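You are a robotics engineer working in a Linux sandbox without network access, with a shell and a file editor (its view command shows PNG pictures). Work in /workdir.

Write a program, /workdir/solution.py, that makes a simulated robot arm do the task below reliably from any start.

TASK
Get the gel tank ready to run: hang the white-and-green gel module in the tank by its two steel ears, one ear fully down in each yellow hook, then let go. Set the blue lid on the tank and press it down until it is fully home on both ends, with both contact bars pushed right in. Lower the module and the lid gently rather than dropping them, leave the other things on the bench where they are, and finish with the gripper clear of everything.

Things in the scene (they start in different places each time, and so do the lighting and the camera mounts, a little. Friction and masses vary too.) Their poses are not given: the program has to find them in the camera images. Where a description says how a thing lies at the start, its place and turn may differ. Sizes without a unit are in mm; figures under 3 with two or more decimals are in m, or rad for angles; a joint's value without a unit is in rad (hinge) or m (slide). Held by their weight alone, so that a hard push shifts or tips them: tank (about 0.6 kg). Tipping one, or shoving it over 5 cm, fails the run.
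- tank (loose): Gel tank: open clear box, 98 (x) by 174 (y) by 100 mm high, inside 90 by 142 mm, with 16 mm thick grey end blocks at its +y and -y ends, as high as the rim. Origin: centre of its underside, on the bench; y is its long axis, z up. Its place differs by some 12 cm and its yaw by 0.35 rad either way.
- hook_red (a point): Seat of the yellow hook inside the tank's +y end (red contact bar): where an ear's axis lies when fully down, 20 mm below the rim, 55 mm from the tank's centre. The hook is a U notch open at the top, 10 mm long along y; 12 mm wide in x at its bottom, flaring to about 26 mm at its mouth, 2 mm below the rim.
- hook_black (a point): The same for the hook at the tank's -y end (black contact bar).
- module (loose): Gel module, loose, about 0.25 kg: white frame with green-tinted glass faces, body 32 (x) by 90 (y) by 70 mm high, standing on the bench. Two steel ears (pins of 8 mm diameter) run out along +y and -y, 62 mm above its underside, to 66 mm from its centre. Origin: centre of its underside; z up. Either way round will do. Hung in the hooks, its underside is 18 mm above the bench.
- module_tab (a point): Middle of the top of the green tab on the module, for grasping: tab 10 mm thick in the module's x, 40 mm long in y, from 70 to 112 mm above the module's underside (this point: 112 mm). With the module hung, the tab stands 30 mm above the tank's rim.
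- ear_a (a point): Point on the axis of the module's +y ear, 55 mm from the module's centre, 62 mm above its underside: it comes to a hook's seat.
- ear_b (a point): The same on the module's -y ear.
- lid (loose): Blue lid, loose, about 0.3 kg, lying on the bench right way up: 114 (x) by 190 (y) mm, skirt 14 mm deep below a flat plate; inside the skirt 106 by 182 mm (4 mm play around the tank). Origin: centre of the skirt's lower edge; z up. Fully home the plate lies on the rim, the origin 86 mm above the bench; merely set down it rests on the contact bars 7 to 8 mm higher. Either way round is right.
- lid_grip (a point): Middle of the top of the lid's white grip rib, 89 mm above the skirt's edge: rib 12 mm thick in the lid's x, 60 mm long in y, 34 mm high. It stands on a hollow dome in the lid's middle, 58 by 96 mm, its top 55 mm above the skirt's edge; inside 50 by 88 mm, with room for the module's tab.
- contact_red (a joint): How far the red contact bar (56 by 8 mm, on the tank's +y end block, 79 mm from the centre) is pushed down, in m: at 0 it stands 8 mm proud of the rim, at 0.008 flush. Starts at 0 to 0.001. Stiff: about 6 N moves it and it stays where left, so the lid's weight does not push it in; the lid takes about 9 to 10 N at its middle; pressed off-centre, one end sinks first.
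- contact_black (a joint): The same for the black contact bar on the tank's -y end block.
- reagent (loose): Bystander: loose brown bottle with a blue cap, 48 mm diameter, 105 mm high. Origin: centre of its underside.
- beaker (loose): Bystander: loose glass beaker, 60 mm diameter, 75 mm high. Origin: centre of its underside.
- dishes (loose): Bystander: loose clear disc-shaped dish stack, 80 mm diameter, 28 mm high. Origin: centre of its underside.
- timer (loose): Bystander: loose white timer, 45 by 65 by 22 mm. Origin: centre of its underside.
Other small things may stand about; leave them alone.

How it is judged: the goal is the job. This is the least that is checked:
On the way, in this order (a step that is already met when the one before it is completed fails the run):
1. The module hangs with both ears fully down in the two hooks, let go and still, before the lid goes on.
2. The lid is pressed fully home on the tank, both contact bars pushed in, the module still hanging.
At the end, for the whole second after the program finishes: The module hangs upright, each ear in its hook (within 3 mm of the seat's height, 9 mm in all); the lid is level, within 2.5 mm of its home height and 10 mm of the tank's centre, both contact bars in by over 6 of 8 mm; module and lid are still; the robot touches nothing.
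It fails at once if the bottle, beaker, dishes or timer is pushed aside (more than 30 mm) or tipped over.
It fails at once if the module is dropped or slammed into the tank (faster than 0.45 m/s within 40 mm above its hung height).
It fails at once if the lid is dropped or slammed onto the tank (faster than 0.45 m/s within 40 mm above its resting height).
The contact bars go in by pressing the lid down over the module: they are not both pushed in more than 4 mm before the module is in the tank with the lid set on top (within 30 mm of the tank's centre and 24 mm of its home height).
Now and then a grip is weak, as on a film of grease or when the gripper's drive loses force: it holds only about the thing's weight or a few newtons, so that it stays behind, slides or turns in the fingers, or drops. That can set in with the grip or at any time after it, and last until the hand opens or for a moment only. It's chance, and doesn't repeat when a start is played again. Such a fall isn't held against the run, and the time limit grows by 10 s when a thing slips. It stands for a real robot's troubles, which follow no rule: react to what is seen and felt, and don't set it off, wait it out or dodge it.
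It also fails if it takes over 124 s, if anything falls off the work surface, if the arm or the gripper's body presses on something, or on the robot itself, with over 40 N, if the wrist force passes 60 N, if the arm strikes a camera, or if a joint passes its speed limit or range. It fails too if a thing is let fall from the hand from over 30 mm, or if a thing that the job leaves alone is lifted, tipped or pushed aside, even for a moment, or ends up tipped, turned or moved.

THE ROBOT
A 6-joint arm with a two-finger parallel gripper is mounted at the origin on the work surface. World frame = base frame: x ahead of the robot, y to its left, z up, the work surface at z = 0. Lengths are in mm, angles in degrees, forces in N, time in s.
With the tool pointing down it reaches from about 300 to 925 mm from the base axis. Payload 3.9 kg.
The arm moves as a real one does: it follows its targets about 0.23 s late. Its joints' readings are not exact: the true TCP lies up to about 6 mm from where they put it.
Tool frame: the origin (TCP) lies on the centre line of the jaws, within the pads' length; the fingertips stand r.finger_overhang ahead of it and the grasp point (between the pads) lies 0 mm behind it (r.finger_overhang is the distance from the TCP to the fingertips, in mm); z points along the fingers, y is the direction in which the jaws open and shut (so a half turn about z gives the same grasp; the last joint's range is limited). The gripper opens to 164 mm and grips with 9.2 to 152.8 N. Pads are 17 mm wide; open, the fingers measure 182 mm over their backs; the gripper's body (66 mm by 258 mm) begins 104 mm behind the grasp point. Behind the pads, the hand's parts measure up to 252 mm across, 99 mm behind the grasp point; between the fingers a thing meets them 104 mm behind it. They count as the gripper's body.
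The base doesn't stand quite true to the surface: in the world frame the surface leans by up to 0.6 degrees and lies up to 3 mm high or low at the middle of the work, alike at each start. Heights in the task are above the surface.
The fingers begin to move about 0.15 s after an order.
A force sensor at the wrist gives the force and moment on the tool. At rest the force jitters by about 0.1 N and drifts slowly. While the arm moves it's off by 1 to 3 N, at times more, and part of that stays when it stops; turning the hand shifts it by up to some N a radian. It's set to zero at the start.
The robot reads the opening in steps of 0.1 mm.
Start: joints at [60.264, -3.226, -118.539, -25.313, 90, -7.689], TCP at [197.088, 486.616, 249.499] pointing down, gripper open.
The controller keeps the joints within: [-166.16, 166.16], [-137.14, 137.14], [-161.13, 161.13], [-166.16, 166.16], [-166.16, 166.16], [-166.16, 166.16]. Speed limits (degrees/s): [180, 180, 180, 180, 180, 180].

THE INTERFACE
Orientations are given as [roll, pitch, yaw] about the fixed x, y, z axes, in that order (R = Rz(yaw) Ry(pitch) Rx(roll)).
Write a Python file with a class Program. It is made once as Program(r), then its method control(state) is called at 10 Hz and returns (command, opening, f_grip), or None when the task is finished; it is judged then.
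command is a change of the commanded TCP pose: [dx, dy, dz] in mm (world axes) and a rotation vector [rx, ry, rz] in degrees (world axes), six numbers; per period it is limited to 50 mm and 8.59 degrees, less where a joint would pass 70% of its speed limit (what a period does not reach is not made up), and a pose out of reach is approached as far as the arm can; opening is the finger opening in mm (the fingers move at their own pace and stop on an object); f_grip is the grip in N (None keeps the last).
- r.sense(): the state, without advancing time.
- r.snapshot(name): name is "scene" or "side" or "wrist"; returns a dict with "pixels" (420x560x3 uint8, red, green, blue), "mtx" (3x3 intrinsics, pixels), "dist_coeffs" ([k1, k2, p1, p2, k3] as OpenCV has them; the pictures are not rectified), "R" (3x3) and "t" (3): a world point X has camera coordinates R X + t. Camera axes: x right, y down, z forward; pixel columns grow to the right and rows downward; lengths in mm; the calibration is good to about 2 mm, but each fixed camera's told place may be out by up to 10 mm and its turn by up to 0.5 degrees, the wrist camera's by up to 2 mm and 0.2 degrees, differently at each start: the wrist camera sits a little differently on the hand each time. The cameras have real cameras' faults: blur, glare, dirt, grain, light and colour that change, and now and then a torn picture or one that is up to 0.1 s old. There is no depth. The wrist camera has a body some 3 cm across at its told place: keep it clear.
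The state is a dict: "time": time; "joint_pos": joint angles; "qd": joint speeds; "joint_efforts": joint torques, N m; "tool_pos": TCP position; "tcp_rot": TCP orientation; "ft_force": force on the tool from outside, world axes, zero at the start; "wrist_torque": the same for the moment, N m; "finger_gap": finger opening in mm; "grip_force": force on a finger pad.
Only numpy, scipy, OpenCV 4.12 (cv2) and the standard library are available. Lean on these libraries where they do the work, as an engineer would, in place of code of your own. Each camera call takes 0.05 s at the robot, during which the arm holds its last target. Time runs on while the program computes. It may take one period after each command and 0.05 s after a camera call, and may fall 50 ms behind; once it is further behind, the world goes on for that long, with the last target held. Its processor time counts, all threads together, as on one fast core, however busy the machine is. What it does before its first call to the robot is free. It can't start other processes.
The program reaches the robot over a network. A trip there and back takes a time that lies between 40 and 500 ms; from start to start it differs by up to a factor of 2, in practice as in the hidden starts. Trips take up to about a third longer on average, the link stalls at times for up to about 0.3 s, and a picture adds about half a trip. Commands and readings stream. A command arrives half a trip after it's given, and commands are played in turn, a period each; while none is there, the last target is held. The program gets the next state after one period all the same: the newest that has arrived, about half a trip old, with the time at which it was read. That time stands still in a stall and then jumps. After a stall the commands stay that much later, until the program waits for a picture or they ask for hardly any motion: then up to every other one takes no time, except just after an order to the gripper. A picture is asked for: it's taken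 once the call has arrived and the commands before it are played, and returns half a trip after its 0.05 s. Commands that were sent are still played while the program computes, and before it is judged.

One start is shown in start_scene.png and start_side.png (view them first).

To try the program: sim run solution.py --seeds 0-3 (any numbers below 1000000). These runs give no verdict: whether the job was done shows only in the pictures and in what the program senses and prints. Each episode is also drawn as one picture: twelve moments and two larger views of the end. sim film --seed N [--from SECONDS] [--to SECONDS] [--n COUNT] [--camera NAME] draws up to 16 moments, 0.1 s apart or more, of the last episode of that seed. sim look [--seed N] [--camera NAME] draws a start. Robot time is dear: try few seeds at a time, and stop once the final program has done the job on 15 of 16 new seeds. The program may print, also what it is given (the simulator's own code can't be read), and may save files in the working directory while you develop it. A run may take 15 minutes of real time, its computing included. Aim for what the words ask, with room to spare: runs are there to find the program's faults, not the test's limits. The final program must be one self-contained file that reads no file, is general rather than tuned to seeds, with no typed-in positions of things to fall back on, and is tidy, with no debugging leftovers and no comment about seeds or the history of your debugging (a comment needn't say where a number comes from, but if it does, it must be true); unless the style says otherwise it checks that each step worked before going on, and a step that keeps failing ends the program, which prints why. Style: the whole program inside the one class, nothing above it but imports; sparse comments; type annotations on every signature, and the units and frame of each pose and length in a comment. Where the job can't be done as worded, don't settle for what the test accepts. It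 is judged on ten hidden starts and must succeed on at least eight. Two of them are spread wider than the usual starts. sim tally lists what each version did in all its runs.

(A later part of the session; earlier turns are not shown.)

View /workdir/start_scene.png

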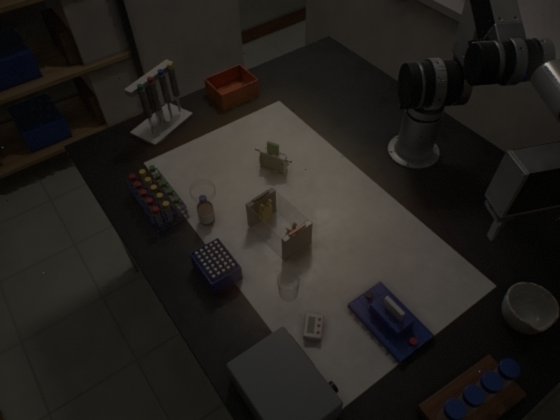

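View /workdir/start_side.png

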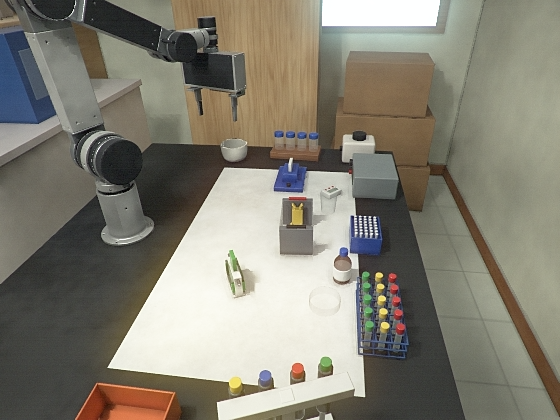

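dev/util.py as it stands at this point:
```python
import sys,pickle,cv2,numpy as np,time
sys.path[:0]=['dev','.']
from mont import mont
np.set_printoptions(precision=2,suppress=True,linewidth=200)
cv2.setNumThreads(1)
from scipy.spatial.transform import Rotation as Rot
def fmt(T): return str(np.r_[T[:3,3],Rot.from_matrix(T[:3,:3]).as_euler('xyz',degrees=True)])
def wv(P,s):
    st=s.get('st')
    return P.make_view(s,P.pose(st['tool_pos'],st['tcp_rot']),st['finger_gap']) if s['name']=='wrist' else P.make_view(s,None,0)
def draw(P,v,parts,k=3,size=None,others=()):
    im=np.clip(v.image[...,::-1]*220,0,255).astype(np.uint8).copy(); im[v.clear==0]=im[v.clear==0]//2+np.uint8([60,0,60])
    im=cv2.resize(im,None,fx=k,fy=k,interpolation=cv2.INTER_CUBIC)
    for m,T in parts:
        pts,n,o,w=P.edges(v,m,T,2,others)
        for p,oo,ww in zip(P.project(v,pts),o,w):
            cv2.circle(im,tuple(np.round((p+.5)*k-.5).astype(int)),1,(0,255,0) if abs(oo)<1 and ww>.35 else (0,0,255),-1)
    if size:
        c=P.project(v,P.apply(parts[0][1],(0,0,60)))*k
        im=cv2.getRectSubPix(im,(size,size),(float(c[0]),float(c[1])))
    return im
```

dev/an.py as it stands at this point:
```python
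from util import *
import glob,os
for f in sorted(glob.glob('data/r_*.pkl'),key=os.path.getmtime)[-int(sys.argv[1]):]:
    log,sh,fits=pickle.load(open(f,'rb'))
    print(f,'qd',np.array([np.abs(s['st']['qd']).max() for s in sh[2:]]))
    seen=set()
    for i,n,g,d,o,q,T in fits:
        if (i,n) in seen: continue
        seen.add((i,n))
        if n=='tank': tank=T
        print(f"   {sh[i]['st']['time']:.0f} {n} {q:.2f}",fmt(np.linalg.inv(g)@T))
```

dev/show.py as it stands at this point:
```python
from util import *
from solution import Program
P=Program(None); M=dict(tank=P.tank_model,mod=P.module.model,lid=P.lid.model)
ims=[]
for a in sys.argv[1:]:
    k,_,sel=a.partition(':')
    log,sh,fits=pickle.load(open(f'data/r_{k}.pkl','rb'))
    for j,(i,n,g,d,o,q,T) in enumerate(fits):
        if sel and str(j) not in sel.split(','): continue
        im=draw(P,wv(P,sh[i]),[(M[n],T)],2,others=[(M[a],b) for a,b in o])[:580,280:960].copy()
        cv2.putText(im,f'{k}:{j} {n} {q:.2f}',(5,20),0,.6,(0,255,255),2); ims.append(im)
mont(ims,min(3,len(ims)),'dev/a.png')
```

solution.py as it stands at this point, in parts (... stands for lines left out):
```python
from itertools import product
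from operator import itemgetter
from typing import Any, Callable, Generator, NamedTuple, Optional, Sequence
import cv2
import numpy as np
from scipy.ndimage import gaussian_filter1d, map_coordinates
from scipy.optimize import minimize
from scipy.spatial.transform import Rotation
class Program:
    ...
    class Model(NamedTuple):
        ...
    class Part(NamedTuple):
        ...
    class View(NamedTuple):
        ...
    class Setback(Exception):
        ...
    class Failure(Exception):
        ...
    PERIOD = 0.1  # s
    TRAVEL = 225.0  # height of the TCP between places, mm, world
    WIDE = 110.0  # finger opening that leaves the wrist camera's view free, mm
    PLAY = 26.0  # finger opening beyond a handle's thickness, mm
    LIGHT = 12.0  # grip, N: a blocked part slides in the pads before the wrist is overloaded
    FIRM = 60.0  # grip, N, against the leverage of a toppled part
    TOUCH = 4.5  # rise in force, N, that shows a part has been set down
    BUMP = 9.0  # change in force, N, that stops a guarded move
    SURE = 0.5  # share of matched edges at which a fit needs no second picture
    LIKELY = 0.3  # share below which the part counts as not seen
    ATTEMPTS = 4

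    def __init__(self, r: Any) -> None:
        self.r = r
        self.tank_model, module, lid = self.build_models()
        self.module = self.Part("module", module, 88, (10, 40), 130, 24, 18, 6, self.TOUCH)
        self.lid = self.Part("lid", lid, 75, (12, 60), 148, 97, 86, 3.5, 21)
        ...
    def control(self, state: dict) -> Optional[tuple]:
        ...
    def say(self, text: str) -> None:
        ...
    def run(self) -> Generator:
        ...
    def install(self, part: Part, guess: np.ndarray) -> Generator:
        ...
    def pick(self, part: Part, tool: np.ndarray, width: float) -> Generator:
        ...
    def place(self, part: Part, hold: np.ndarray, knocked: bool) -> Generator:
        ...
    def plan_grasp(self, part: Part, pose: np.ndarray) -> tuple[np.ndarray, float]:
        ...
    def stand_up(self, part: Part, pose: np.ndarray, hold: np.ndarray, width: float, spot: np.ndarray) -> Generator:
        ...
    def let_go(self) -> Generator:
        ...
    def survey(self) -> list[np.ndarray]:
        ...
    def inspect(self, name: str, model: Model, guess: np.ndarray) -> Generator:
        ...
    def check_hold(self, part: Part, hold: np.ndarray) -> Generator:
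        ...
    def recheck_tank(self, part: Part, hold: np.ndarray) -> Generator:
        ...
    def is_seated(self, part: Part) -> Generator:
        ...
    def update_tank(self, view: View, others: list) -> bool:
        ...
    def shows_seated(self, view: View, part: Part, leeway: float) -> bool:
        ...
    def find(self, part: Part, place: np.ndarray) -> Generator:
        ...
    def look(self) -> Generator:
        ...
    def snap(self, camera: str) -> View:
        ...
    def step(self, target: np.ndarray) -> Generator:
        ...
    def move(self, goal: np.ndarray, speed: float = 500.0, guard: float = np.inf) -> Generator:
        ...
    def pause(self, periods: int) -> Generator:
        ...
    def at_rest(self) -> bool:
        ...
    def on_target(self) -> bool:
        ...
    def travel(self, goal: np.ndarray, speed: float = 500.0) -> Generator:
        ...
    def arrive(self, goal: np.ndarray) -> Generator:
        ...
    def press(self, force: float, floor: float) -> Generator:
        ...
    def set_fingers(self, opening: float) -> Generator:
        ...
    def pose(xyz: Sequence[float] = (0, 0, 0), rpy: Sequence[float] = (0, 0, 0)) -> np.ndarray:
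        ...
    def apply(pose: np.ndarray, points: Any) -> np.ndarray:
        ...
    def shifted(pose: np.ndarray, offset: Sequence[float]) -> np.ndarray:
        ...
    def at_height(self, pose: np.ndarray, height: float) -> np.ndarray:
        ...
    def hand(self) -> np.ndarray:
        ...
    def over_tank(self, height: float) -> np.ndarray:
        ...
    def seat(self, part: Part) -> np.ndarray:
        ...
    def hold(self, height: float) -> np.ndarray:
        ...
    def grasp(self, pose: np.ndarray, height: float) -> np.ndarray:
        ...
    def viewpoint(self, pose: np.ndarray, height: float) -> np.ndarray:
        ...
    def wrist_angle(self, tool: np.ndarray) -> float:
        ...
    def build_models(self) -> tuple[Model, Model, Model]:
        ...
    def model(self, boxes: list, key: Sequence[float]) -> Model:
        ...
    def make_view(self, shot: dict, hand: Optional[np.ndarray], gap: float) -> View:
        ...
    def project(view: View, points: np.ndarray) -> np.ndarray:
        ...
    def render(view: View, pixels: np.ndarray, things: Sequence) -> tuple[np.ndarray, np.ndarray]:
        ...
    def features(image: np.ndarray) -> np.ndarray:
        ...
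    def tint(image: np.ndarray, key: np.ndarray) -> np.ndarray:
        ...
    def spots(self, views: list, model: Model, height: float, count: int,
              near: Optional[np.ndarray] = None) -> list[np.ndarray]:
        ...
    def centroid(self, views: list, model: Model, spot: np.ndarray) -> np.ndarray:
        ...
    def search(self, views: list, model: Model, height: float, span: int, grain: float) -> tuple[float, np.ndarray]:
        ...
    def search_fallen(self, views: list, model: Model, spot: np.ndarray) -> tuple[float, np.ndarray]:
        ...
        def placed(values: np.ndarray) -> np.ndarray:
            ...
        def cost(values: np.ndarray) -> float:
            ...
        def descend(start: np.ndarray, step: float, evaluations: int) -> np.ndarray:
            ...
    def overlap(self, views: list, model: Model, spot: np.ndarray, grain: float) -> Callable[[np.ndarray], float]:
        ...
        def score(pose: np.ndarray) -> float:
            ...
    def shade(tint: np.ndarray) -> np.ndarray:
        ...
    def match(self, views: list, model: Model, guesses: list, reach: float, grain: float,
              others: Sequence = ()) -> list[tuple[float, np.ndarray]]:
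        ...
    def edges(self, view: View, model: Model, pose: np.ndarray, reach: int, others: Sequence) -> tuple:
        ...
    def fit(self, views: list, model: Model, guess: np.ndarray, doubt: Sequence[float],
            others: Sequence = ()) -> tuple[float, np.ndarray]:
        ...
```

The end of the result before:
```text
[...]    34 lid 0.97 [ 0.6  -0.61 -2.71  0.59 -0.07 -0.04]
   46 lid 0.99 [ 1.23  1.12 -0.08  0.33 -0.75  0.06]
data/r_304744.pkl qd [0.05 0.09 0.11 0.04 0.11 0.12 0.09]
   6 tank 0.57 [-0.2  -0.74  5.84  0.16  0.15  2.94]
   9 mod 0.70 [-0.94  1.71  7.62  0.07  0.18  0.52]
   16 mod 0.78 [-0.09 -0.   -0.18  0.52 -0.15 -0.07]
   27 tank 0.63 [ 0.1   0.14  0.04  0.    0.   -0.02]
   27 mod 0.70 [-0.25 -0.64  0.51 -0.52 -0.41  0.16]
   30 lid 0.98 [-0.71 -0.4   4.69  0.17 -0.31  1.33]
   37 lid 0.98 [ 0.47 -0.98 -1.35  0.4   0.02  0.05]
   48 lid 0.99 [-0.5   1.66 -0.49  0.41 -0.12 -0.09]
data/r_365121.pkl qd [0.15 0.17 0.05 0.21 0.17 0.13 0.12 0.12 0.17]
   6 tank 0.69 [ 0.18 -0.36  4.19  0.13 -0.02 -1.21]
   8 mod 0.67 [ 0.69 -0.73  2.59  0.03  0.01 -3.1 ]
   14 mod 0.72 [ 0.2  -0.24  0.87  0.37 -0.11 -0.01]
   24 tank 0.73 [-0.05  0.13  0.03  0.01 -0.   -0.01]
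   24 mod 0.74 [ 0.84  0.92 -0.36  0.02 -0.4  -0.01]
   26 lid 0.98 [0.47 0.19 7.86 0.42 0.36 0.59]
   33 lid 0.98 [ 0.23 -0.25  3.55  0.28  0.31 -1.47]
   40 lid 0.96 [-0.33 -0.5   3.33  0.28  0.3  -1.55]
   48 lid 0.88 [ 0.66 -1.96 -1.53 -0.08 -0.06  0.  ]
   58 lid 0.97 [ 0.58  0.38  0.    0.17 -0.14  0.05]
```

```bash
cd /workdir; python3 - <<'E'
import sys,glob; sys.path.insert(0,'dev')
from util import *
import os
for f in sorted(glob.glob('data/r_*.pkl'),key=os.path.getmtime):
    log,sh,fits=pickle.load(open(f,'rb')); seg=[];cur=None
    for s,T,o,h in log:
        if h and cur is None: cur=[h,[]]
        if h: cur[1].append((s['time'],s['grip_force'],s['finger_gap']))
        if not h and cur: seg.append(cur); cur=None
    print(f,[(h,f"{a[-1][0]-a[0][0]:.1f}s",round(min(x[1] for x in a if x[2]>9.5),1)) for h,a in seg])
log,sh,fits=pickle.load(open(f'data/r_365121.pkl','rb'))
for s,T,o,h in log:
    if 35<s['time']<37.5: print(f"{s['time']:.2f} {T[2,3]:.1f}",s['tool_pos'],s['ft_force'],round(s['finger_gap'],1),round(s['grip_force'],1),h)
E
```

```text
data/r_335273.pkl [('module', '1.8s', 12.0)]
data/r_888800.pkl [('module', '1.0s', 12.0)]
data/r_677079.pkl [('module', '2.1s', 12.0)]
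data/r_511123.pkl [('module', '2.5s', 12.0)]
data/r_587201.pkl [('module', '13.9s', 12.0), ('lid', '3.8s', 12.0)]
data/r_789381.pkl [('module', '13.5s', 12.0), ('lid', '1.9s', 12.0), ('lid', '6.7s', 12.0)]
data/r_212918.pkl [('module', '3.6s', 0.0)]
data/r_970232.pkl [('module', '14.4s', 12.0), ('lid', '3.4s', 0.0), ('lid', '19.6s', 11.9)]
data/r_580451.pkl [('module', '3.9s', 0.0), ('module', '19.6s', 12.0), ('lid', '16.9s', 12.0)]
data/r_237193.pkl [('module', '3.2s', 0.0), ('module', '20.1s', 12.0), ('lid', '1.2s', 11.6), ('lid', '22.1s', 12.0)]
data/r_217249.pkl [('module', '3.2s', 0.0), ('module', '17.6s', 12.0), ('lid', '1.0s', 6.7), ('lid', '1.0s', 11.4), ('lid', '19.8s', 12.0)]
data/r_456306.pkl [('module', '10.5s', 12.0), ('lid', '10.8s', 12.0)]
data/r_913053.pkl [('module', '10.4s', 12.0), ('lid', '11.8s', 11.9)]
data/r_304744.pkl [('module', '11.6s', 12.0), ('lid', '12.2s', 12.0)]
data/r_365121.pkl [('module', '9.9s', 12.0), ('lid', '0.8s', 7.7), ('lid', '0.9s', 8.8), ('lid', '11.9s', 12.0)]
35.04 82.8 [510.94 364.71 115.83] [-0.35  1.28 -0.03] 38.0 0.0 None
35.14 82.8 [510.8  364.76 109.53] [-0.75 -0.22  0.12] 38.0 0.0 None
35.24 82.8 [510.68 364.82 103.09] [ 0.24  0.48 -0.36] 38.0 0.0 None
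35.33 82.8 [510.62 364.84  97.93] [ 0.38  0.61 -0.99] 38.0 0.0 None
35.44 82.8 [510.51 364.86  91.6 ] [ 0.07 -0.4  -0.17] 38.0 0.0 None
35.53 82.8 [510.47 364.85  87.89] [ 0.03  0.39 -0.09] 38.0 0.0 None
35.61 82.8 [510.46 364.86  85.88] [-0.16  0.05 -0.19] 38.0 0.0 None
35.68 82.8 [510.45 364.92  84.72] [ 0.45 -0.02 -0.07] 38.0 0.0 None
35.84 82.8 [510.52 364.92  83.8 ] [-0.1   0.02  0.01] 37.8 0.0 None
35.91 82.8 [510.51 364.92  83.65] [-0.18 -0.04 -0.09] 31.9 0.0 None
36.04 82.8 [510.49 364.95  83.51] [ 0.04  0.09 -0.02] 13.3 0.0 None
36.13 82.8 [510.55 364.95  83.54] [-1.02 -0.4   1.27] 11.9 12.0 None
36.21 85.2 [510.5  364.96  83.5 ] [-1.16 -0.57  1.74] 11.9 12.0 lid
36.31 92.0 [510.49 364.94  83.45] [-0.45  0.11  0.76] 12.0 8.9 lid
36.38 102.3 [510.53 364.97  83.46] [-0.37  0.27  0.73] 12.0 8.8 lid
36.52 115.4 [510.51 364.95  83.42] [-0.14  0.26  0.73] 12.0 8.8 lid
36.62 130.4 [510.51 364.96  83.43] [0.01 0.21 0.82] 12.0 8.8 lid
36.73 146.7 [510.49 364.95  83.42] [0.66 0.55 0.48] 12.0 8.8 lid
36.84 163.3 [509.46 364.35  84.29] [ 0.25  0.41 -1.96] 12.0 8.8 lid
36.92 179.6 [509.33 364.34  88.2 ] [-1.34 -0.33 -1.36] 12.0 8.8 lid
37.04 194.6 [509.76 364.6   98.08] [-0.43 -0.27 -2.13] 11.9 8.8 lid
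37.12 207.7 [510.16 364.8  106.56] [ 0.78 -0.11 -1.31] 7.4 0.0 lid
37.21 207.7 [510.54 365.03 118.65] [-0.44 -0.09 -1.19] 1.1 0.0 None
37.34 207.7 [510.73 365.15 138.36] [ 0.62 -0.25 -0.8 ] 0.5 0.0 None
37.45 207.7 [510.84 365.19 155.55] [0.12 0.89 0.08] 0.5 0.0 None
```

```bash
cd /workdir; sed -i 's/ATTEMPTS = 4/ATTEMPTS = 6/' solution.py; cat > dev/inj2.py <<'E'
class _Inj(_Log):
    done=False
    def key(s): return int(s.r.shots[0]['pixels'].astype(np.int64).sum()%100000) if s.r.shots else 0
    def step(s,t):
        yield from super().step(t)
        name,dist={12918:('module',290),77079:('module',60),87201:('lid',3),35273:('module',2)}.get(s.key(),('',0))
        if s.held and s.held.name==name and t[2,3]>205 and not s.done:
            if np.linalg.norm(t[:2,3]-s.tank[:2,3])<dist:
                s.done=True; s.opening=s.held.handle[0]+1.5; s.left=4; print('  INJECT',s.state['time'])
        if s.done and getattr(s,'left',0)>0:
            s.left-=1
            if s.left==0: s.opening=0
    def pick(s,part,tool,width):
        if s.key()==88800: tool=tool@s.pose((3,0,-14),(0,7,0))
        yield from super().pick(part,tool,width)
    def press(s,f,floor):
        if s.key()==11123: s.opening=s.held.handle[0]+1.5
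        h=yield from super().press(f,floor)
        if s.key()==11123: s.opening=0
        print('  pressed',round(h-floor-35,1)); return h
    def plan_grasp(s,part,pose):
        h,w=super().plan_grasp(part,pose); print('  plan',round(s.state['time']),_f(pose),'|',_f(h),w); return h,w
Program=_Inj
VERB=False
E
python3 dev/mk.py dev/inj2.py; sim run dev/run.py --seeds 0,1,2,3,5,8; python3 dev/an.py 6
```

```text
seed 0: stopped at 49.43 s: the force at the wrist passed 60 N (49.43 s, 2.27 s of it while the program computed)
  peaks (forces smoothed over 0.04 s; joint_speed as a share of its limit): {'wrist_N': 61.17, 'joint_speed': 0.34}
  printed:
      plan 7 493.0 292.9 6.4 0.1 0.0 12.2 | 0.0 0.0 88.0 180.0 0.0 90.0 10
    14 s: the module has shifted in the fingers
      pressed 1.3
      plan 26 473.8 -314.7 4.0 -0.1 -0.3 -13.2 | 0.0 0.0 75.0 180.0 0.0 90.0 12
    35 s: the lid stopped short of its seat
    42 s: the lid stopped short of its seat
    49 s: the lid stopped short of its seat
seed 1: ran (47.69 s, 3.93 s of it while the program computed)
  peaks (forces smoothed over 0.04 s; joint_speed as a share of its limit): {'wrist_N': 23.4, 'joint_speed': 0.39}
  printed:
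      plan 8 465.8 185.3 4.8 0.0 0.2 -9.7 | 0.0 0.0 88.0 180.0 0.0 90.0 10
      INJECT 13.0833
    14 s: the module slipped out of the fingers
      plan 28 532.9 -310.0 4.0 -0.1 -0.5 7.1 | 0.0 0.0 75.0 180.0 0.0 90.0 12
      pressed -0.6
    46 s: done: the module hangs in its hooks and the lid is home
      id 335273
seed 2: ran (113.91 s, 6.66 s of it while the program computed)
  peaks (forces smoothed over 0.04 s; joint_speed as a share of its limit): {'wrist_N': 26.32, 'joint_speed': 0.54}
  printed:
      plan 8 464.9 408.4 6.1 0.1 -0.0 -22.0 | 0.0 0.0 88.0 180.0 0.0 90.0 10
      INJECT 13.4583
      low grip force 14.2 0.0
    15 s: the module slipped out of the fingers
      plan 22 599.5 244.6 22.3 147.1 89.2 102.9 | -4.7 0.0 89.7 180.0 -70.0 0.0 40
    22 s: standing the module up
    31 s: the fingers missed the module's handle
      plan 42 599.9 244.5 20.8 42.3 88.2 -1.8 | -4.7 0.0 89.7 180.0 -70.0 0.0 40
    42 s: standing the module up
      pressed -20.0
      pressed 1.2
      plan 94 486.9 -251.4 3.5 -0.1 -0.3 -17.2 | 0.0 0.0 75.0 180.0 0.0 90.0 12
      pressed -1.0
    112 s: done: the module hangs in its hooks and the lid is home
      id 212918
seed 3: ran (88.87 s, 6.22 s of it while the program computed)
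  peaks (forces smoothed over 0.04 s; joint_speed as a share of its limit): {'wrist_N': 27.83, 'joint_speed': 0.45}
  printed:
      plan 8 552.4 228.2 4.8 0.1 0.0 -16.1 | 0.0 0.0 88.0 180.0 0.0 90.0 10
      low grip force 11.7 0.0
    12 s: the module slipped out of the fingers
      plan 19 548.9 229.4 5.0 -0.5 -2.7 163.9 | 0.0 0.0 88.0 180.0 0.0 90.0 10
      INJECT 26.3167
      low grip force 27.0 0.0
    28 s: the module slipped out of the fingers
      plan 35 540.7 68.8 76.6 64.4 0.2 -3.3 | 0.0 0.0 88.0 180.0 0.0 90.0 10
      pressed -1.8
      plan 67 409.1 -249.3 5.0 0.1 0.2 19.1 | 0.0 0.0 75.0 180.0 0.0 90.0 12
      pressed -0.8
    87 s: done: the module hangs in its hooks and the lid is home
      id 677079
seed 5: ran (54.95 s, 1.7 s of it while the program computed)
  peaks (forces smoothed over 0.04 s; joint_speed as a share of its limit): {'wrist_N': 29.35, 'joint_speed': 0.39}
  printed:
      plan 8 409.8 -241.3 3.0 0.1 0.1 -28.8 | 0.0 0.0 88.0 180.0 0.0 90.0 10
      low grip force 19.6 0.0
      pressed -7.1
      plan 32 419.6 277.5 6.2 0.2 -0.3 -34.3 | 0.0 0.0 75.0 180.0 0.0 90.0 12
      low grip force 41.4 1.1
      pressed -11.1
    53 s: done: the module hangs in its hooks and the lid is home
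      id 511123
seed 8: ran (59.63 s, 2.95 s of it while the program computed)
  peaks (forces smoothed over 0.04 s; joint_speed as a share of its limit): {'wrist_N': 20.93, 'joint_speed': 0.37}
  printed:
      plan 8 571.2 -224.9 2.9 0.1 -0.2 -12.9 | 0.0 0.0 88.0 180.0 0.0 90.0 10
      pressed -0.2
      plan 26 331.5 283.6 7.4 0.3 -0.2 -6.8 | 0.0 0.0 75.0 180.0 0.0 90.0 12
      INJECT 32.2167
      low grip force 32.7 0.1
    33 s: the lid has shifted in the fingers
    34 s: the lid slipped out of the fingers
      plan 40 627.7 88.8 94.5 0.5 -0.7 11.6 | 0.0 0.0 75.0 180.0 0.0 90.0 12
      pressed -0.7
    58 s: done: the module hangs in its hooks and the lid is home
      id 587201
seed 0 drawn, picture: /workdir/pics/film_63_0.png
seed 1 drawn, picture: /workdir/pics/film_63_1.png
seed 2 drawn, picture: /workdir/pics/film_63_2.png
seed 3 drawn, picture: /workdir/pics/film_63_3.png
seed 5 drawn, picture: /workdir/pics/film_63_5.png
seed 8 drawn, picture: /workdir/pics/film_63_8.png
6 run
data/r_365121.pkl qd [0.15 0.17 0.05 0.21 0.17 0.13 0.12 0.12 0.17]
   6 tank 0.69 [ 0.18 -0.36  4.19  0.13 -0.02 -1.21]
   8 mod 0.67 [ 0.69 -0.73  2.59  0.03  0.01 -3.1 ]
   14 mod 0.72 [ 0.2  -0.24  0.87  0.37 -0.11 -0.01]
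   24 tank 0.73 [-0.05  0.13  0.03  0.01 -0.   -0.01]
   24 mod 0.74 [ 0.84  0.92 -0.36  0.02 -0.4  -0.01]
   26 lid 0.98 [0.47 0.19 7.86 0.42 0.36 0.59]
   33 lid 0.98 [ 0.23 -0.25  3.55  0.28  0.31 -1.47]
   40 lid 0.96 [-0.33 -0.5   3.33  0.28  0.3  -1.55]
   48 lid 0.88 [ 0.66 -1.96 -1.53 -0.08 -0.06  0.  ]
   58 lid 0.97 [ 0.58  0.38  0.    0.17 -0.14  0.05]
data/r_335273.pkl qd [0.16 0.27 0.1  0.15 0.09 0.17 0.16 0.13 0.06 0.08]
   6 tank 0.66 [-0.61 -0.58  5.02  0.27  0.07  2.43]
   8 mod 0.84 [-0.22 -0.05  4.78  0.02  0.2   0.33]
   14 mod 0.33 [-0.77 -1.91 -0.64  0.74 -0.22  0.07]
   17 mod 0.18 [ 1.84 -2.17 -0.23  0.01  0.01  1.07]
   21 mod 0.64 [ 3.08 -5.52  1.34 -3.19 -2.93 -0.33]
   25 tank 0.69 [ 0.06  0.24 -0.01  0.01  0.    0.01]
   25 mod 0.77 [ 0.33 -2.04 -0.55  0.28 -0.25  0.25]
   28 lid 0.98 [-0.8   2.12  4.03 -0.09 -0.5   1.06]
   35 lid 0.97 [-1.39 -0.91 -1.57  0.28 -0.11  0.03]
   46 lid 0.99 [ 1.06  0.89 -0.6  -0.21 -0.81  0.01]
data/r_677079.pkl qd [0.24 0.11 0.16 0.08 0.12 0.08 0.03 0.1  0.15 0.07 0.07 0.08 0.08 0.11 0.07]
   5 tank 0.73 [-0.03  0.58  5.44  0.29  0.07  3.61]
   8 mod 0.62 [1.05 0.66 4.76 0.12 0.03 1.92]
   15 mod 0.60 [-1.48 -2.02  0.19 -0.05  0.08  3.56]
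   19 mod 0.61 [ 0.67 -2.84 -1.46 -1.69 -0.14  0.48]
   28 mod 0.30 [ 0.67 -2.09 -0.    1.11  0.01 -0.03]
   31 mod 0.17 [ 3.75 -3.65  0.21 -0.03  0.05 -3.07]
   35 mod 0.60 [ 0.56 -9.27  1.35 -5.28 -0.89  1.51]
   49 tank 0.85 [ 0.27  0.82 -0.01  0.02 -0.01  0.01]
   51 mod 0.87 [ 0.19 -3.46  1.53  1.41  0.11  0.04]
   62 tank 0.73 [-0.14  0.3  -0.    0.01  0.   -0.09]
   62 mod 0.71 [ 0.11  1.56 -0.79  0.04 -0.35 -0.06]
   67 lid 0.99 [ 0.09  1.91  5.03  0.09  0.17 -2.95]
   76 lid 0.98 [ 0.15 -0.54 -2.03  0.33  0.03 -0.03]
   87 lid 0.99 [ 0.23  0.96 -0.63 -0.14  0.   -0.04]
data/r_511123.pkl qd [0.09 0.05 0.14 0.12 0.15 0.1  0.07]
   6 tank 0.73 [-0.57 -0.93  4.18  0.28  0.08 -0.3 ]
   8 mod 0.87 [-1.56 -1.12  2.98  0.07  0.1  -2.78]
   16 mod 0.84 [ 0.39 -0.52  0.02  0.6   0.05 -0.05]
   30 tank 0.73 [-0.37  2.52  0.02  0.01  0.    0.04]
   30 mod 0.74 [ 0.56  1.    1.83  0.11 -0.24 -0.22]
   32 lid 0.97 [-1.29  0.41  6.16  0.15 -0.25 -0.31]
   39 lid 0.96 [ 0.23 -0.38 -2.15  0.23 -0.12 -0.11]
   53 lid 0.93 [ 5.23  0.2  -0.32 -0.17 -0.56 -0.01]
data/r_212918.pkl qd [0.12 0.22 0.08 0.05 0.12 0.12 0.13 0.17 0.09 0.11 0.05 0.05 0.11 0.08 0.1 ]
   6 tank 0.79 [-0.62  1.25  4.17  0.25  0.09 -0.07]
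   8 mod 0.84 [-0.8   0.47  6.07  0.12 -0.03 -4.03]
   18 mod 0.17 [ 2.57  2.21  0.18 -0.01 -0.09 -8.93]
   22 mod 0.52 [-7.44  0.34 -2.76  0.89 16.72  0.52]
   38 mod 0.18 [ 1.06  1.25  0.21  0.    0.05 -3.61]
   42 mod 0.50 [16.31  0.24  1.43  0.69 -7.71  0.52]
   71 mod 0.82 [-0.4   1.2   0.68  0.14  0.03 -0.32]
   78 tank 0.78 [ 1.73  0.75  0.05  0.01  0.01 -1.2 ]
   81 mod 0.86 [-0.08 -0.42  0.41  0.5   0.05 -0.04]
   91 tank 0.69 [ 0.   -0.11 -0.05  0.03  0.    0.09]
   91 mod 0.85 [ 1.01  1.49  0.64  0.31 -0.49 -0.13]
   94 lid 0.99 [-0.17  1.24  3.47 -0.11 -0.3   0.83]
   101 lid 1.00 [ 0.7  -1.2  -1.72  0.73 -0.07 -0.04]
   112 lid 1.00 [ 0.66  1.24 -0.41 -0.12 -0.41 -0.12]
data/r_587201.pkl qd [0.13 0.15 0.23 0.06 0.12 0.09 0.11 0.1  0.18 0.09 0.32 0.1 ]
   5 tank 0.68 [ 1.16 -0.56  4.93  0.24  0.02 -3.59]
   8 mod 0.88 [-0.21 -2.56  2.95  0.06 -0.15 -2.86]
   14 mod 0.85 [-0.61 -0.7   0.04  0.86 -0.18 -0.01]
   24 tank 0.67 [0.65 0.07 0.01 0.01 0.   0.  ]
   24 mod 0.84 [ 0.7   1.48  0.53 -0.33 -0.4  -0.13]
   26 lid 0.99 [ 0.08 -2.44  7.4   0.3  -0.15  3.16]
   33 lid 0.56 [ 5.41 -1.13 -2.28 -0.59  0.   -0.17]
   36 lid 0.10 [ 1.09 -0.63  1.17 -0.09  0.    0.95]
   40 lid 0.97 [ 1.   -0.57 -3.94  0.77 -2.41  0.09]
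   46 tank 0.59 [-0.97 -0.3   0.02  0.    0.01  0.01]
   46 mod 0.80 [ 3.59  1.57 -2.39 -0.16 -0.08 -0.28]
   48 lid 0.93 [-0.54 -1.   -4.84  0.16 -0.15 -0.07]
   58 lid 0.93 [ 1.43  1.13 -0.39  0.12 -0.75 -0.04]
```

```bash
cd /workdir; python3 - <<'E'
import sys,glob; sys.path.insert(0,'dev')
from util import *
log,sh,fits=pickle.load(open(f'data/r_212918.pkl','rb'))
for s,T,o,h in log:
    if 29<s['time']<31.8 or 49<s['time']<53: print(f"{s['time']:.2f}",T[:3,3],s['tool_pos'],s['ft_force'],o,round(s['finger_gap'],1),round(s['grip_force'],1),h)
last=None
for i,(s,T,o,h) in enumerate(log[:-1]):
    mv=np.abs(log[i+1][1]-T).max()>1e-6
    if mv!=last and 40<s['time']<80: print(f"{s['time']:.1f}",'move' if mv else 'wait',fmt(T),s['joint_pos'].round(),h)
    last=mv
E
cat > dev/inj3.py <<'E'
class _Inj(_Log):
    def install(s,part,guess):
        if part is s.lid: yield from super().install(part,guess)
    def pick(s,part,tool,width):
        yield from super().pick(part,tool@s.pose((3,0,-14),(0,7,0)),width)
    def say(s,t):
        super().say(t)
        if 'short' in t: s.n=12
    n=-1
    def step(s,t):
        s.n-=1
        if s.n==0: s.n=-1; raise s.Failure('test over')
        yield from super().step(t)
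Program=_Inj
E
python3 dev/mk.py dev/inj3.py; sim run dev/run.py --seeds 0; python3 dev/show.py 888800:2,3,4;python3 - <<'E'
import sys,glob; sys.path.insert(0,'dev')
from util import *
log,sh,fits=pickle.load(open(f'data/r_888800.pkl','rb'))
for s,T,o,h in log[-32:]: print(f"{s['time']:.2f}",T[:3,3],s['tool_pos'],s['ft_force'],round(s['finger_gap'],1))
E
```

View /workdir/dev/a.png

```text
29.02 [675.07 170.7   67.98] [675.89 171.15 220.2 ] [-0.   -0.27  1.34] 66.0 66.0 0.0 None
29.12 [674.99 170.78  67.68] [675.79 171.15 208.79] [-0.11 -0.64  0.95] 66.0 66.0 0.0 None
29.22 [674.76 171.02  66.8 ] [676.18 171.17 191.39] [-0.48 -1.25  2.62] 66.0 66.0 0.0 None
29.32 [674.4  171.4   65.43] [676.42 171.22 168.01] [ 0.08 -0.37 -0.32] 66.0 66.0 0.0 None
29.32 [673.92 171.89  63.61] [676.44 171.18 165.88] [ 0.58 -0.55 -0.03] 66.0 66.0 0.0 None
29.38 [673.34 172.49  61.41] [676.46 171.16 150.54] [ 0.63 -0.91  0.5 ] 66.0 66.0 0.0 None
29.48 [672.67 173.17  58.89] [676.27 171.15 124.22] [ 1.21 -0.67 -0.33] 66.0 66.0 0.0 None
29.70 [671.94 173.93  56.12] [675.08 171.15  82.25] [-0.73  0.19 -1.41] 66.0 66.0 0.0 None
29.80 [671.16 174.73  53.17] [675.03 171.1   74.31] [-0.8  -0.64 -0.89] 66.0 66.0 0.0 None
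29.83 [670.34 175.56  50.08] [675.16 171.13  72.85] [-0.7  -0.54 -0.98] 66.0 66.0 0.0 None
29.92 [669.5  176.41  46.94] [675.31 171.12  70.44] [-0.99 -0.69 -0.86] 66.0 66.0 0.0 None
30.09 [668.67 177.25  43.79] [675.06 171.09  67.13] [-0.46 -0.65 -0.22] 66.0 66.0 0.0 None
30.20 [667.85 178.08  40.71] [674.55 171.52  64.99] [-0.55 -0.15  0.03] 66.0 66.0 0.0 None
30.30 [667.06 178.87  37.75] [673.91 172.25  62.75] [-0.29 -0.09 -0.03] 66.0 66.0 0.0 None
30.34 [666.32 179.61  34.98] [673.6  172.61  61.7 ] [-0.42 -0.37  0.44] 66.0 66.0 0.0 None
30.44 [665.65 180.28  32.47] [672.86 173.43  59.13] [-0.39 -0.58  0.04] 66.0 66.0 0.0 None
30.56 [665.06 180.86  30.27] [671.96 174.47  55.88] [-0.28 -0.47 -0.21] 66.0 66.0 0.0 None
30.63 [664.58 181.34  28.45] [671.36 175.1   53.8 ] [-0.98 -0.44 -0.1 ] 66.0 66.0 0.0 None
30.63 [664.21 181.71  27.07] [671.36 175.1   53.8 ] [-0.98 -0.44 -0.1 ] 66.0 66.0 0.0 None
30.86 [663.97 181.94  26.2 ] [669.9  176.66  48.09] [-0.62 -0.64  0.25] 66.0 66.0 0.0 None
30.94 [663.89 182.02  25.89] [669.22 177.33  45.61] [-0.59 -0.82  0.35] 66.0 66.0 0.0 None
31.09 [663.89 182.02  25.89] [668.01 178.5   41.11] [-0.58 -0.43  0.2 ] 66.0 66.0 0.0 None
31.19 [663.89 182.02  25.89] [667.25 179.22  38.36] [-0.59 -0.53 -0.18] 66.0 66.0 0.0 None
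31.31 [663.89 182.02  25.89] [666.55 179.98  35.64] [-0.23 -0.76  0.35] 0 66.0 0.0 None
31.42 [663.89 182.02  25.89] [666.46 180.41  33.69] [-0.72 -3.56  6.4 ] 92.0 66.0 2.8 None
31.52 [663.89 182.02  25.89] [666.27 180.77  31.95] [ 0.59 -2.75  5.63] 92.0 66.0 3.0 None
31.55 [663.89 182.02  25.89] [666.12 180.95  31.36] [ 0.38 -2.7   5.19] 92.0 66.0 3.0 None
31.65 [663.89 182.02  25.89] [665.79 181.3   29.82] [ 1.16 -2.46  6.04] 92.0 66.0 3.0 None
31.79 [663.89 182.02  25.89] [665.4  181.72  28.33] [ 1.12 -2.32  5.56] 92.0 66.0 3.0 None
49.09 [668.24 177.58  45.67] [673.74 171.89  68.34] [-0.8  -0.06  0.21] 66.0 66.0 0.0 None
49.17 [667.53 178.35  42.55] [673.28 172.32  66.47] [-0.35  0.16  0.15] 66.0 66.0 0.0 None
49.28 [666.84 179.1   39.56] [672.61 173.15  63.86] [-0.39  0.13 -0.08] 66.0 66.0 0.0 None
49.38 [666.2  179.8   36.76] [672.01 173.95  61.28] [-0.36 -0.23 -0.28] 66.0 66.0 0.0 None
49.49 [665.62 180.43  34.21] [671.22 174.9   58.16] [-0.23 -0.62 -0.68] 66.0 66.0 0.0 None
49.59 [665.11 180.98  31.98] [670.53 175.69  55.17] [0.15 0.04 0.28] 66.0 66.0 0.0 None
49.64 [664.68 181.44  30.14] [670.14 176.06  53.6 ] [-0.09  0.06  0.29] 66.0 66.0 0.0 None
49.74 [664.36 181.78  28.74] [669.43 176.91  50.5 ] [-0.32  0.33  0.03] 66.0 66.0 0.0 None
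49.90 [664.16 182.    27.86] [668.3  178.18  45.55] [-0.28 -0.09  0.16] 66.0 66.0 0.0 None
49.98 [664.09 182.08  27.55] [667.67 178.82  42.97] [-0.18 -0.57  0.4 ] 66.0 66.0 0.0 None
50.08 [664.09 182.08  27.55] [667.03 179.53  40.08] [-0.53 -0.56 -0.36] 66.0 66.0 0.0 None
50.20 [664.09 182.08  27.55] [666.28 180.26  37.09] [-0.35 -0.34 -0.27] 66.0 66.0 0.0 None
50.29 [664.09 182.08  27.55] [666.02 180.62  35.67] [-0.46 -0.14  0.37] 0 66.0 0.0 None
50.36 [664.09 182.08  27.55] [665.83 180.9   34.61] [-0.39  0.03  0.47] 0 66.0 0.0 None
50.46 [664.09 182.08  27.55] [665.39 181.33  32.83] [-0.05  0.25  0.03] 0 66.0 0.0 None
50.59 [664.09 182.08  27.55] [664.83 181.84  30.62] [-0.07 -0.02  0.04] 0 66.0 0.0 None
50.70 [664.09 182.08  27.55] [664.56 182.16  29.41] [-0.23 -0.46 -0.26] 0 66.0 0.0 None
50.80 [664.09 182.08  27.55] [664.45 182.34  28.76] [-0.23 -0.03 -0.13] 0 66.0 0.0 None
50.88 [664.09 182.08  27.55] [664.36 182.43  28.47] [-0.23 -0.11 -0.24] 0 66.0 0.0 None
50.98 [664.09 182.08  27.55] [664.36 182.42  28.33] [-0.25 -0.08 -0.08] 0 66.0 0.0 None
51.01 [664.09 182.08  27.55] [664.3  182.48  28.27] [-0.36 -0.12 -0.02] 0 66.0 0.0 None
51.11 [664.09 182.08  27.55] [664.3  182.47  28.23] [-0.25  0.02 -0.09] 0 56.8 0.0 None
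51.26 [664.09 182.08  27.55] [664.3  182.48  28.19] [-0.12  0.07 -0.72] 0 39.2 59.9 None
51.38 [664.09 182.08  29.06] [664.32 182.49  28.24] [-0.03  0.01 -0.76] 0 39.2 59.9 module
51.48 [664.09 182.08  33.4 ] [664.32 182.47  28.24] [-0.4  -0.1   0.26] 0 39.2 59.9 module
51.58 [664.09 182.08  40.27] [664.32 182.52  28.21] [-0.34 -0.07  0.27] 0 39.2 59.9 module
51.70 [664.09 182.08  49.37] [664.33 182.48  28.23] [-0.33 -0.14  0.43] 0 39.2 59.9 module
51.80 [664.09 182.08  60.4 ] [664.28 182.47  28.17] [-0.38 -0.21  0.44] 0 39.2 59.9 module
51.83 [664.09 182.08  73.07] [664.31 182.48  28.19] [-0.32 -0.15  0.38] 0 39.2 59.9 module
51.87 [664.09 182.08  87.08] [664.32 182.47  28.21] [-0.39 -0.28  0.47] 0 39.2 59.9 module
51.97 [664.09 182.08 102.13] [664.29 182.48  28.19] [-0.42 -0.14  0.55] 0 39.2 59.9 module
52.17 [664.09 182.08 117.93] [663.23 182.44  29.24] [ 0.44  0.58 -2.79] 0 39.2 59.9 module
52.23 [664.09 182.08 134.17] [662.67 182.39  31.04] [-0.71  0.23 -4.48] 0 39.2 59.9 module
52.33 [664.09 182.08 150.56] [663.12 182.41  37.05] [-0.99 -0.47 -4.28] 0 39.2 59.9 module
52.44 [664.09 182.08 166.8 ] [663.81 182.44  47.02] [-0.63 -0.24 -4.69] 0 39.2 59.9 module
52.53 [664.09 182.08 182.59] [664.12 182.47  56.47] [-0.24 -0.62 -3.87] 0 39.2 59.9 module
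52.63 [664.09 182.08 197.64] [664.34 182.48  68.35] [-1.06 -0.28 -3.3 ] 0 39.2 59.9 module
52.78 [664.09 182.08 211.65] [664.56 182.49  88.59] [-1.67  0.08 -3.57] 0 39.2 59.9 module
52.89 [664.09 182.08 224.32] [664.62 182.48 104.66] [-0.81 -0.22 -2.92] 0 39.2 59.9 module
52.99 [664.09 182.08 235.35] [664.65 182.5  120.2 ] [ 1.11 -0.14 -3.25] 0 39.2 59.9 module
40.2 wait [759. 126. 310. 180.   0.  90.] [  5.   7. -97. -14.  90. -85.] None
40.7 move [759. 126. 310. 180.   0.  90.] [  5.  18. -84. -11.  90. -85.] None
46.2 wait [ 673.82  171.4   225.   -178.73   18.68  -43.7 ] [  6.  29. -69.   3.  93.   8.] None
47.2 move [ 673.82  171.4   225.   -178.73   18.68  -43.7 ] [  3.  26. -81.  -4. 104.  44.] None
50.0 wait [ 664.09  182.08   27.55 -178.73   18.68  -43.7 ] [  3.  37. -95. -31. 104.  45.] None
51.3 move [ 664.09  182.08   27.55 -178.73   18.68  -43.7 ] [  3.  39. -96. -33. 104.  46.] None
56.1 wait [460.37 409.47 257.17 180.   -70.   -13.71] [  47.   20. -127.  -80.   47.   59.] module
57.0 move [460.37 409.47 257.17 180.   -70.   -13.71] [  60.   43. -130. -121.   26.   50.] module
58.8 wait [460.37 409.47 104.78 180.   -70.   -13.71] [  60.   59. -126. -132.   25.   50.] module
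59.5 move [460.37 409.47 104.78 180.   -70.   -13.71] [  60.   69. -121. -138.   25.   50.] module
64.1 wait [460.37 409.47  95.95 180.   -70.   -13.71] [  60.   71. -120. -139.   25.   50.] module
65.4 move [460.37 409.47  95.95 180.   -70.   -13.71] [  60.   71. -120. -139.   25.   50.] None
69.5 wait [453.56 361.73 231.07 180.     0.    76.29] [  30.    4. -129.  -57.   96.  -25.] None
70.0 move [453.56 361.73 231.07 180.     0.    76.29] [  31.    4. -116.  -34.   92.  -41.] None
72.4 wait [ 467.15  407.06   94.75 -179.97   -0.14   75.97] [  34.   18. -115.  -43.   90.  -42.] None
73.6 move [ 467.15  407.06   94.75 -179.97   -0.14   75.97] [  35.   23. -117.  -50.   90.  -41.] None
76.9 wait [ 449.61   15.66  222.21 -179.91   -0.25   73.93] [  10.   -2. -122.  -30.   90.  -65.] module
77.4 move [ 449.61   15.66  222.21 -179.91   -0.25   73.93] [  -3.  -10. -129.  -29.   90.  -77.] module
79.4 wait [ 598.66    8.31  222.22 -179.91   -0.26   76.73] [  -7.   -9. -128.  -29.   90.  -81.] module
79.8 move [ 598.66    8.31  222.22 -179.91   -0.26   76.73] [  -6.    4. -116.  -30.   90.  -82.] module
seed 0: ran (25.54 s, 1.44 s of it while the program computed)
  peaks (forces smoothed over 0.04 s; joint_speed as a share of its limit): {'wrist_N': 26.94, 'joint_speed': 0.34}
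  printed:
      5.1 fit tank 0.82 [487.5 18.5 5.4 0.2 0.0 -18.9] d[-3.5 -0.1 5.4 0.2 0.0 -2.9]
      7.3 fit lid 0.93 [473.8 -314.5 4.7 -0.1 -0.3 -13.2] d[-1.6 0.6 4.7 -0.1 -0.3 4.3]
      14.1 fit lid 0.95 [483.5 4.3 139.2 -6.6 0.0 -18.9] d[0.6 -14.7 -14.7 -6.8 -0.0 0.0]
      14.1 fit lid 0.93 [483.4 4.0 139.6 -7.8 -0.0 -18.9] d[0.6 -0.8 -7.6 0.9 -0.0 0.0]
      14.1 fit lid 0.94 [483.4 4.0 140.1 -8.3 -0.0 -18.9] d[0.6 -0.9 -15.0 0.4 -0.1 -0.0]
    14 s: the lid has shifted in the fingers
      24.1 fit lid 0.93 [487.3 19.1 90.1 0.0 -0.2 -18.9] d[-0.5 0.8 -1.3 -0.2 -0.3 -0.0]
    24 s: done: the module hangs in its hooks and the lid is home
      id 888800
seed 0 drawn, picture: /workdir/pics/film_64_0.png
1 run
20.42 [488.15  21.7  177.77] [489.85  22.11 181.74] [-4.69  0.97 13.79] 11.9
20.52 [488.15  21.7  177.75] [490.09  22.06 181.71] [-5.34  0.87 15.89] 11.9
20.65 [488.15  21.7  177.68] [490.34  22.06 181.64] [-6.12  0.92 18.66] 11.9
20.77 [488.15  21.7  179.76] [490.65  22.05 181.63] [-7.13  1.   21.27] 11.9
20.87 [488.15  21.7  181.83] [490.84  22.04 181.65] [-7.47  0.96 22.66] 11.9
20.95 [488.15  21.7  181.83] [490.91  21.99 181.61] [-8.2   0.86 23.84] 11.9
21.01 [488.15  21.7  181.83] [490.94  22.01 181.59] [-8.71  0.68 24.48] 11.9
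21.16 [488.15  21.7  181.83] [491.02  22.   181.62] [-9.15  0.28 25.33] 11.9
21.26 [488.15  21.7  181.83] [491.04  21.98 181.64] [-9.19  0.25 25.34] 11.9
21.35 [488.15  21.7  181.83] [490.73  22.04 181.65] [ 4.61  0.02 11.74] 11.9
21.46 [488.15  21.7  181.83] [489.66  22.21 181.69] [2.5  0.07 6.37] 11.9
21.56 [488.15  21.7  181.83] [488.95  22.35 181.71] [1.8  0.15 3.68] 11.9
21.66 [488.15  21.7  181.83] [488.48  22.42 181.72] [1.55 0.57 2.45] 11.9
21.76 [488.15  21.7  181.83] [488.17  22.33 181.72] [1.28 0.94 1.46] 11.9
21.87 [488.15  21.7  181.83] [487.77  22.15 181.54] [0.13 0.43 0.05] 19.9
21.97 [488.15  21.7  181.83] [487.89  22.1  181.76] [-0.14  0.57  0.13] 33.5
22.07 [487.95  21.1  186.99] [488.11  22.06 182.07] [0.08 0.41 0.29] 37.3
22.14 [487.47  19.65 199.3 ] [488.19  22.03 182.18] [0.05 0.46 0.07] 37.8
22.15 [486.9   17.93 213.99] [488.19  22.03 182.18] [-0.11  0.48 -0.08] 37.8
22.32 [486.41  16.49 226.3 ] [488.27  22.   182.3 ] [-0.06  0.54  0.09] 37.9
22.41 [486.2   15.89 231.46] [488.3   21.96 182.34] [-0.03  0.51  0.02] 37.9
22.52 [484.89  11.23 233.41] [488.3   21.98 182.35] [-0.07  0.6   0.07] 37.9
22.67 [481.58   0.23 238.06] [488.19  22.03 183.57] [-0.06  0.24 -0.8 ] 37.9
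22.76 [477.31 -12.7  243.61] [487.92  21.9  187.7 ] [-0.39  0.54 -0.53] 37.9
22.86 [473.47 -23.35 248.26] [487.84  20.89 196.72] [ 0.65  0.91 -0.95] 37.9
22.93 [471.79 -27.77 250.21] [487.79  19.97 204.38] [-0.65  0.74  0.56] 37.9
23.06 [471.79 -27.77 250.21] [487.5   18.22 219.33] [-0.79 -0.36  1.59] 37.9
23.16 [471.79 -27.77 250.21] [486.88  16.43 226.84] [-0.5   1.11  0.5 ] 38.4
23.25 [471.79 -27.77 250.21] [485.38  12.34 231.23] [-0.22  0.71  0.36] 48.2
23.35 [471.79 -27.77 250.21] [482.87   4.28 235.83] [ 0.2   0.97 -0.08] 62.5
23.47 [471.79 -27.77 250.21] [479.05  -7.8  241.63] [-0.36 -0.83  0.13] 79.8
23.55 [471.79 -27.77 250.21] [476.44 -15.63 245.34] [0.48 0.1  0.21] 92.3
```

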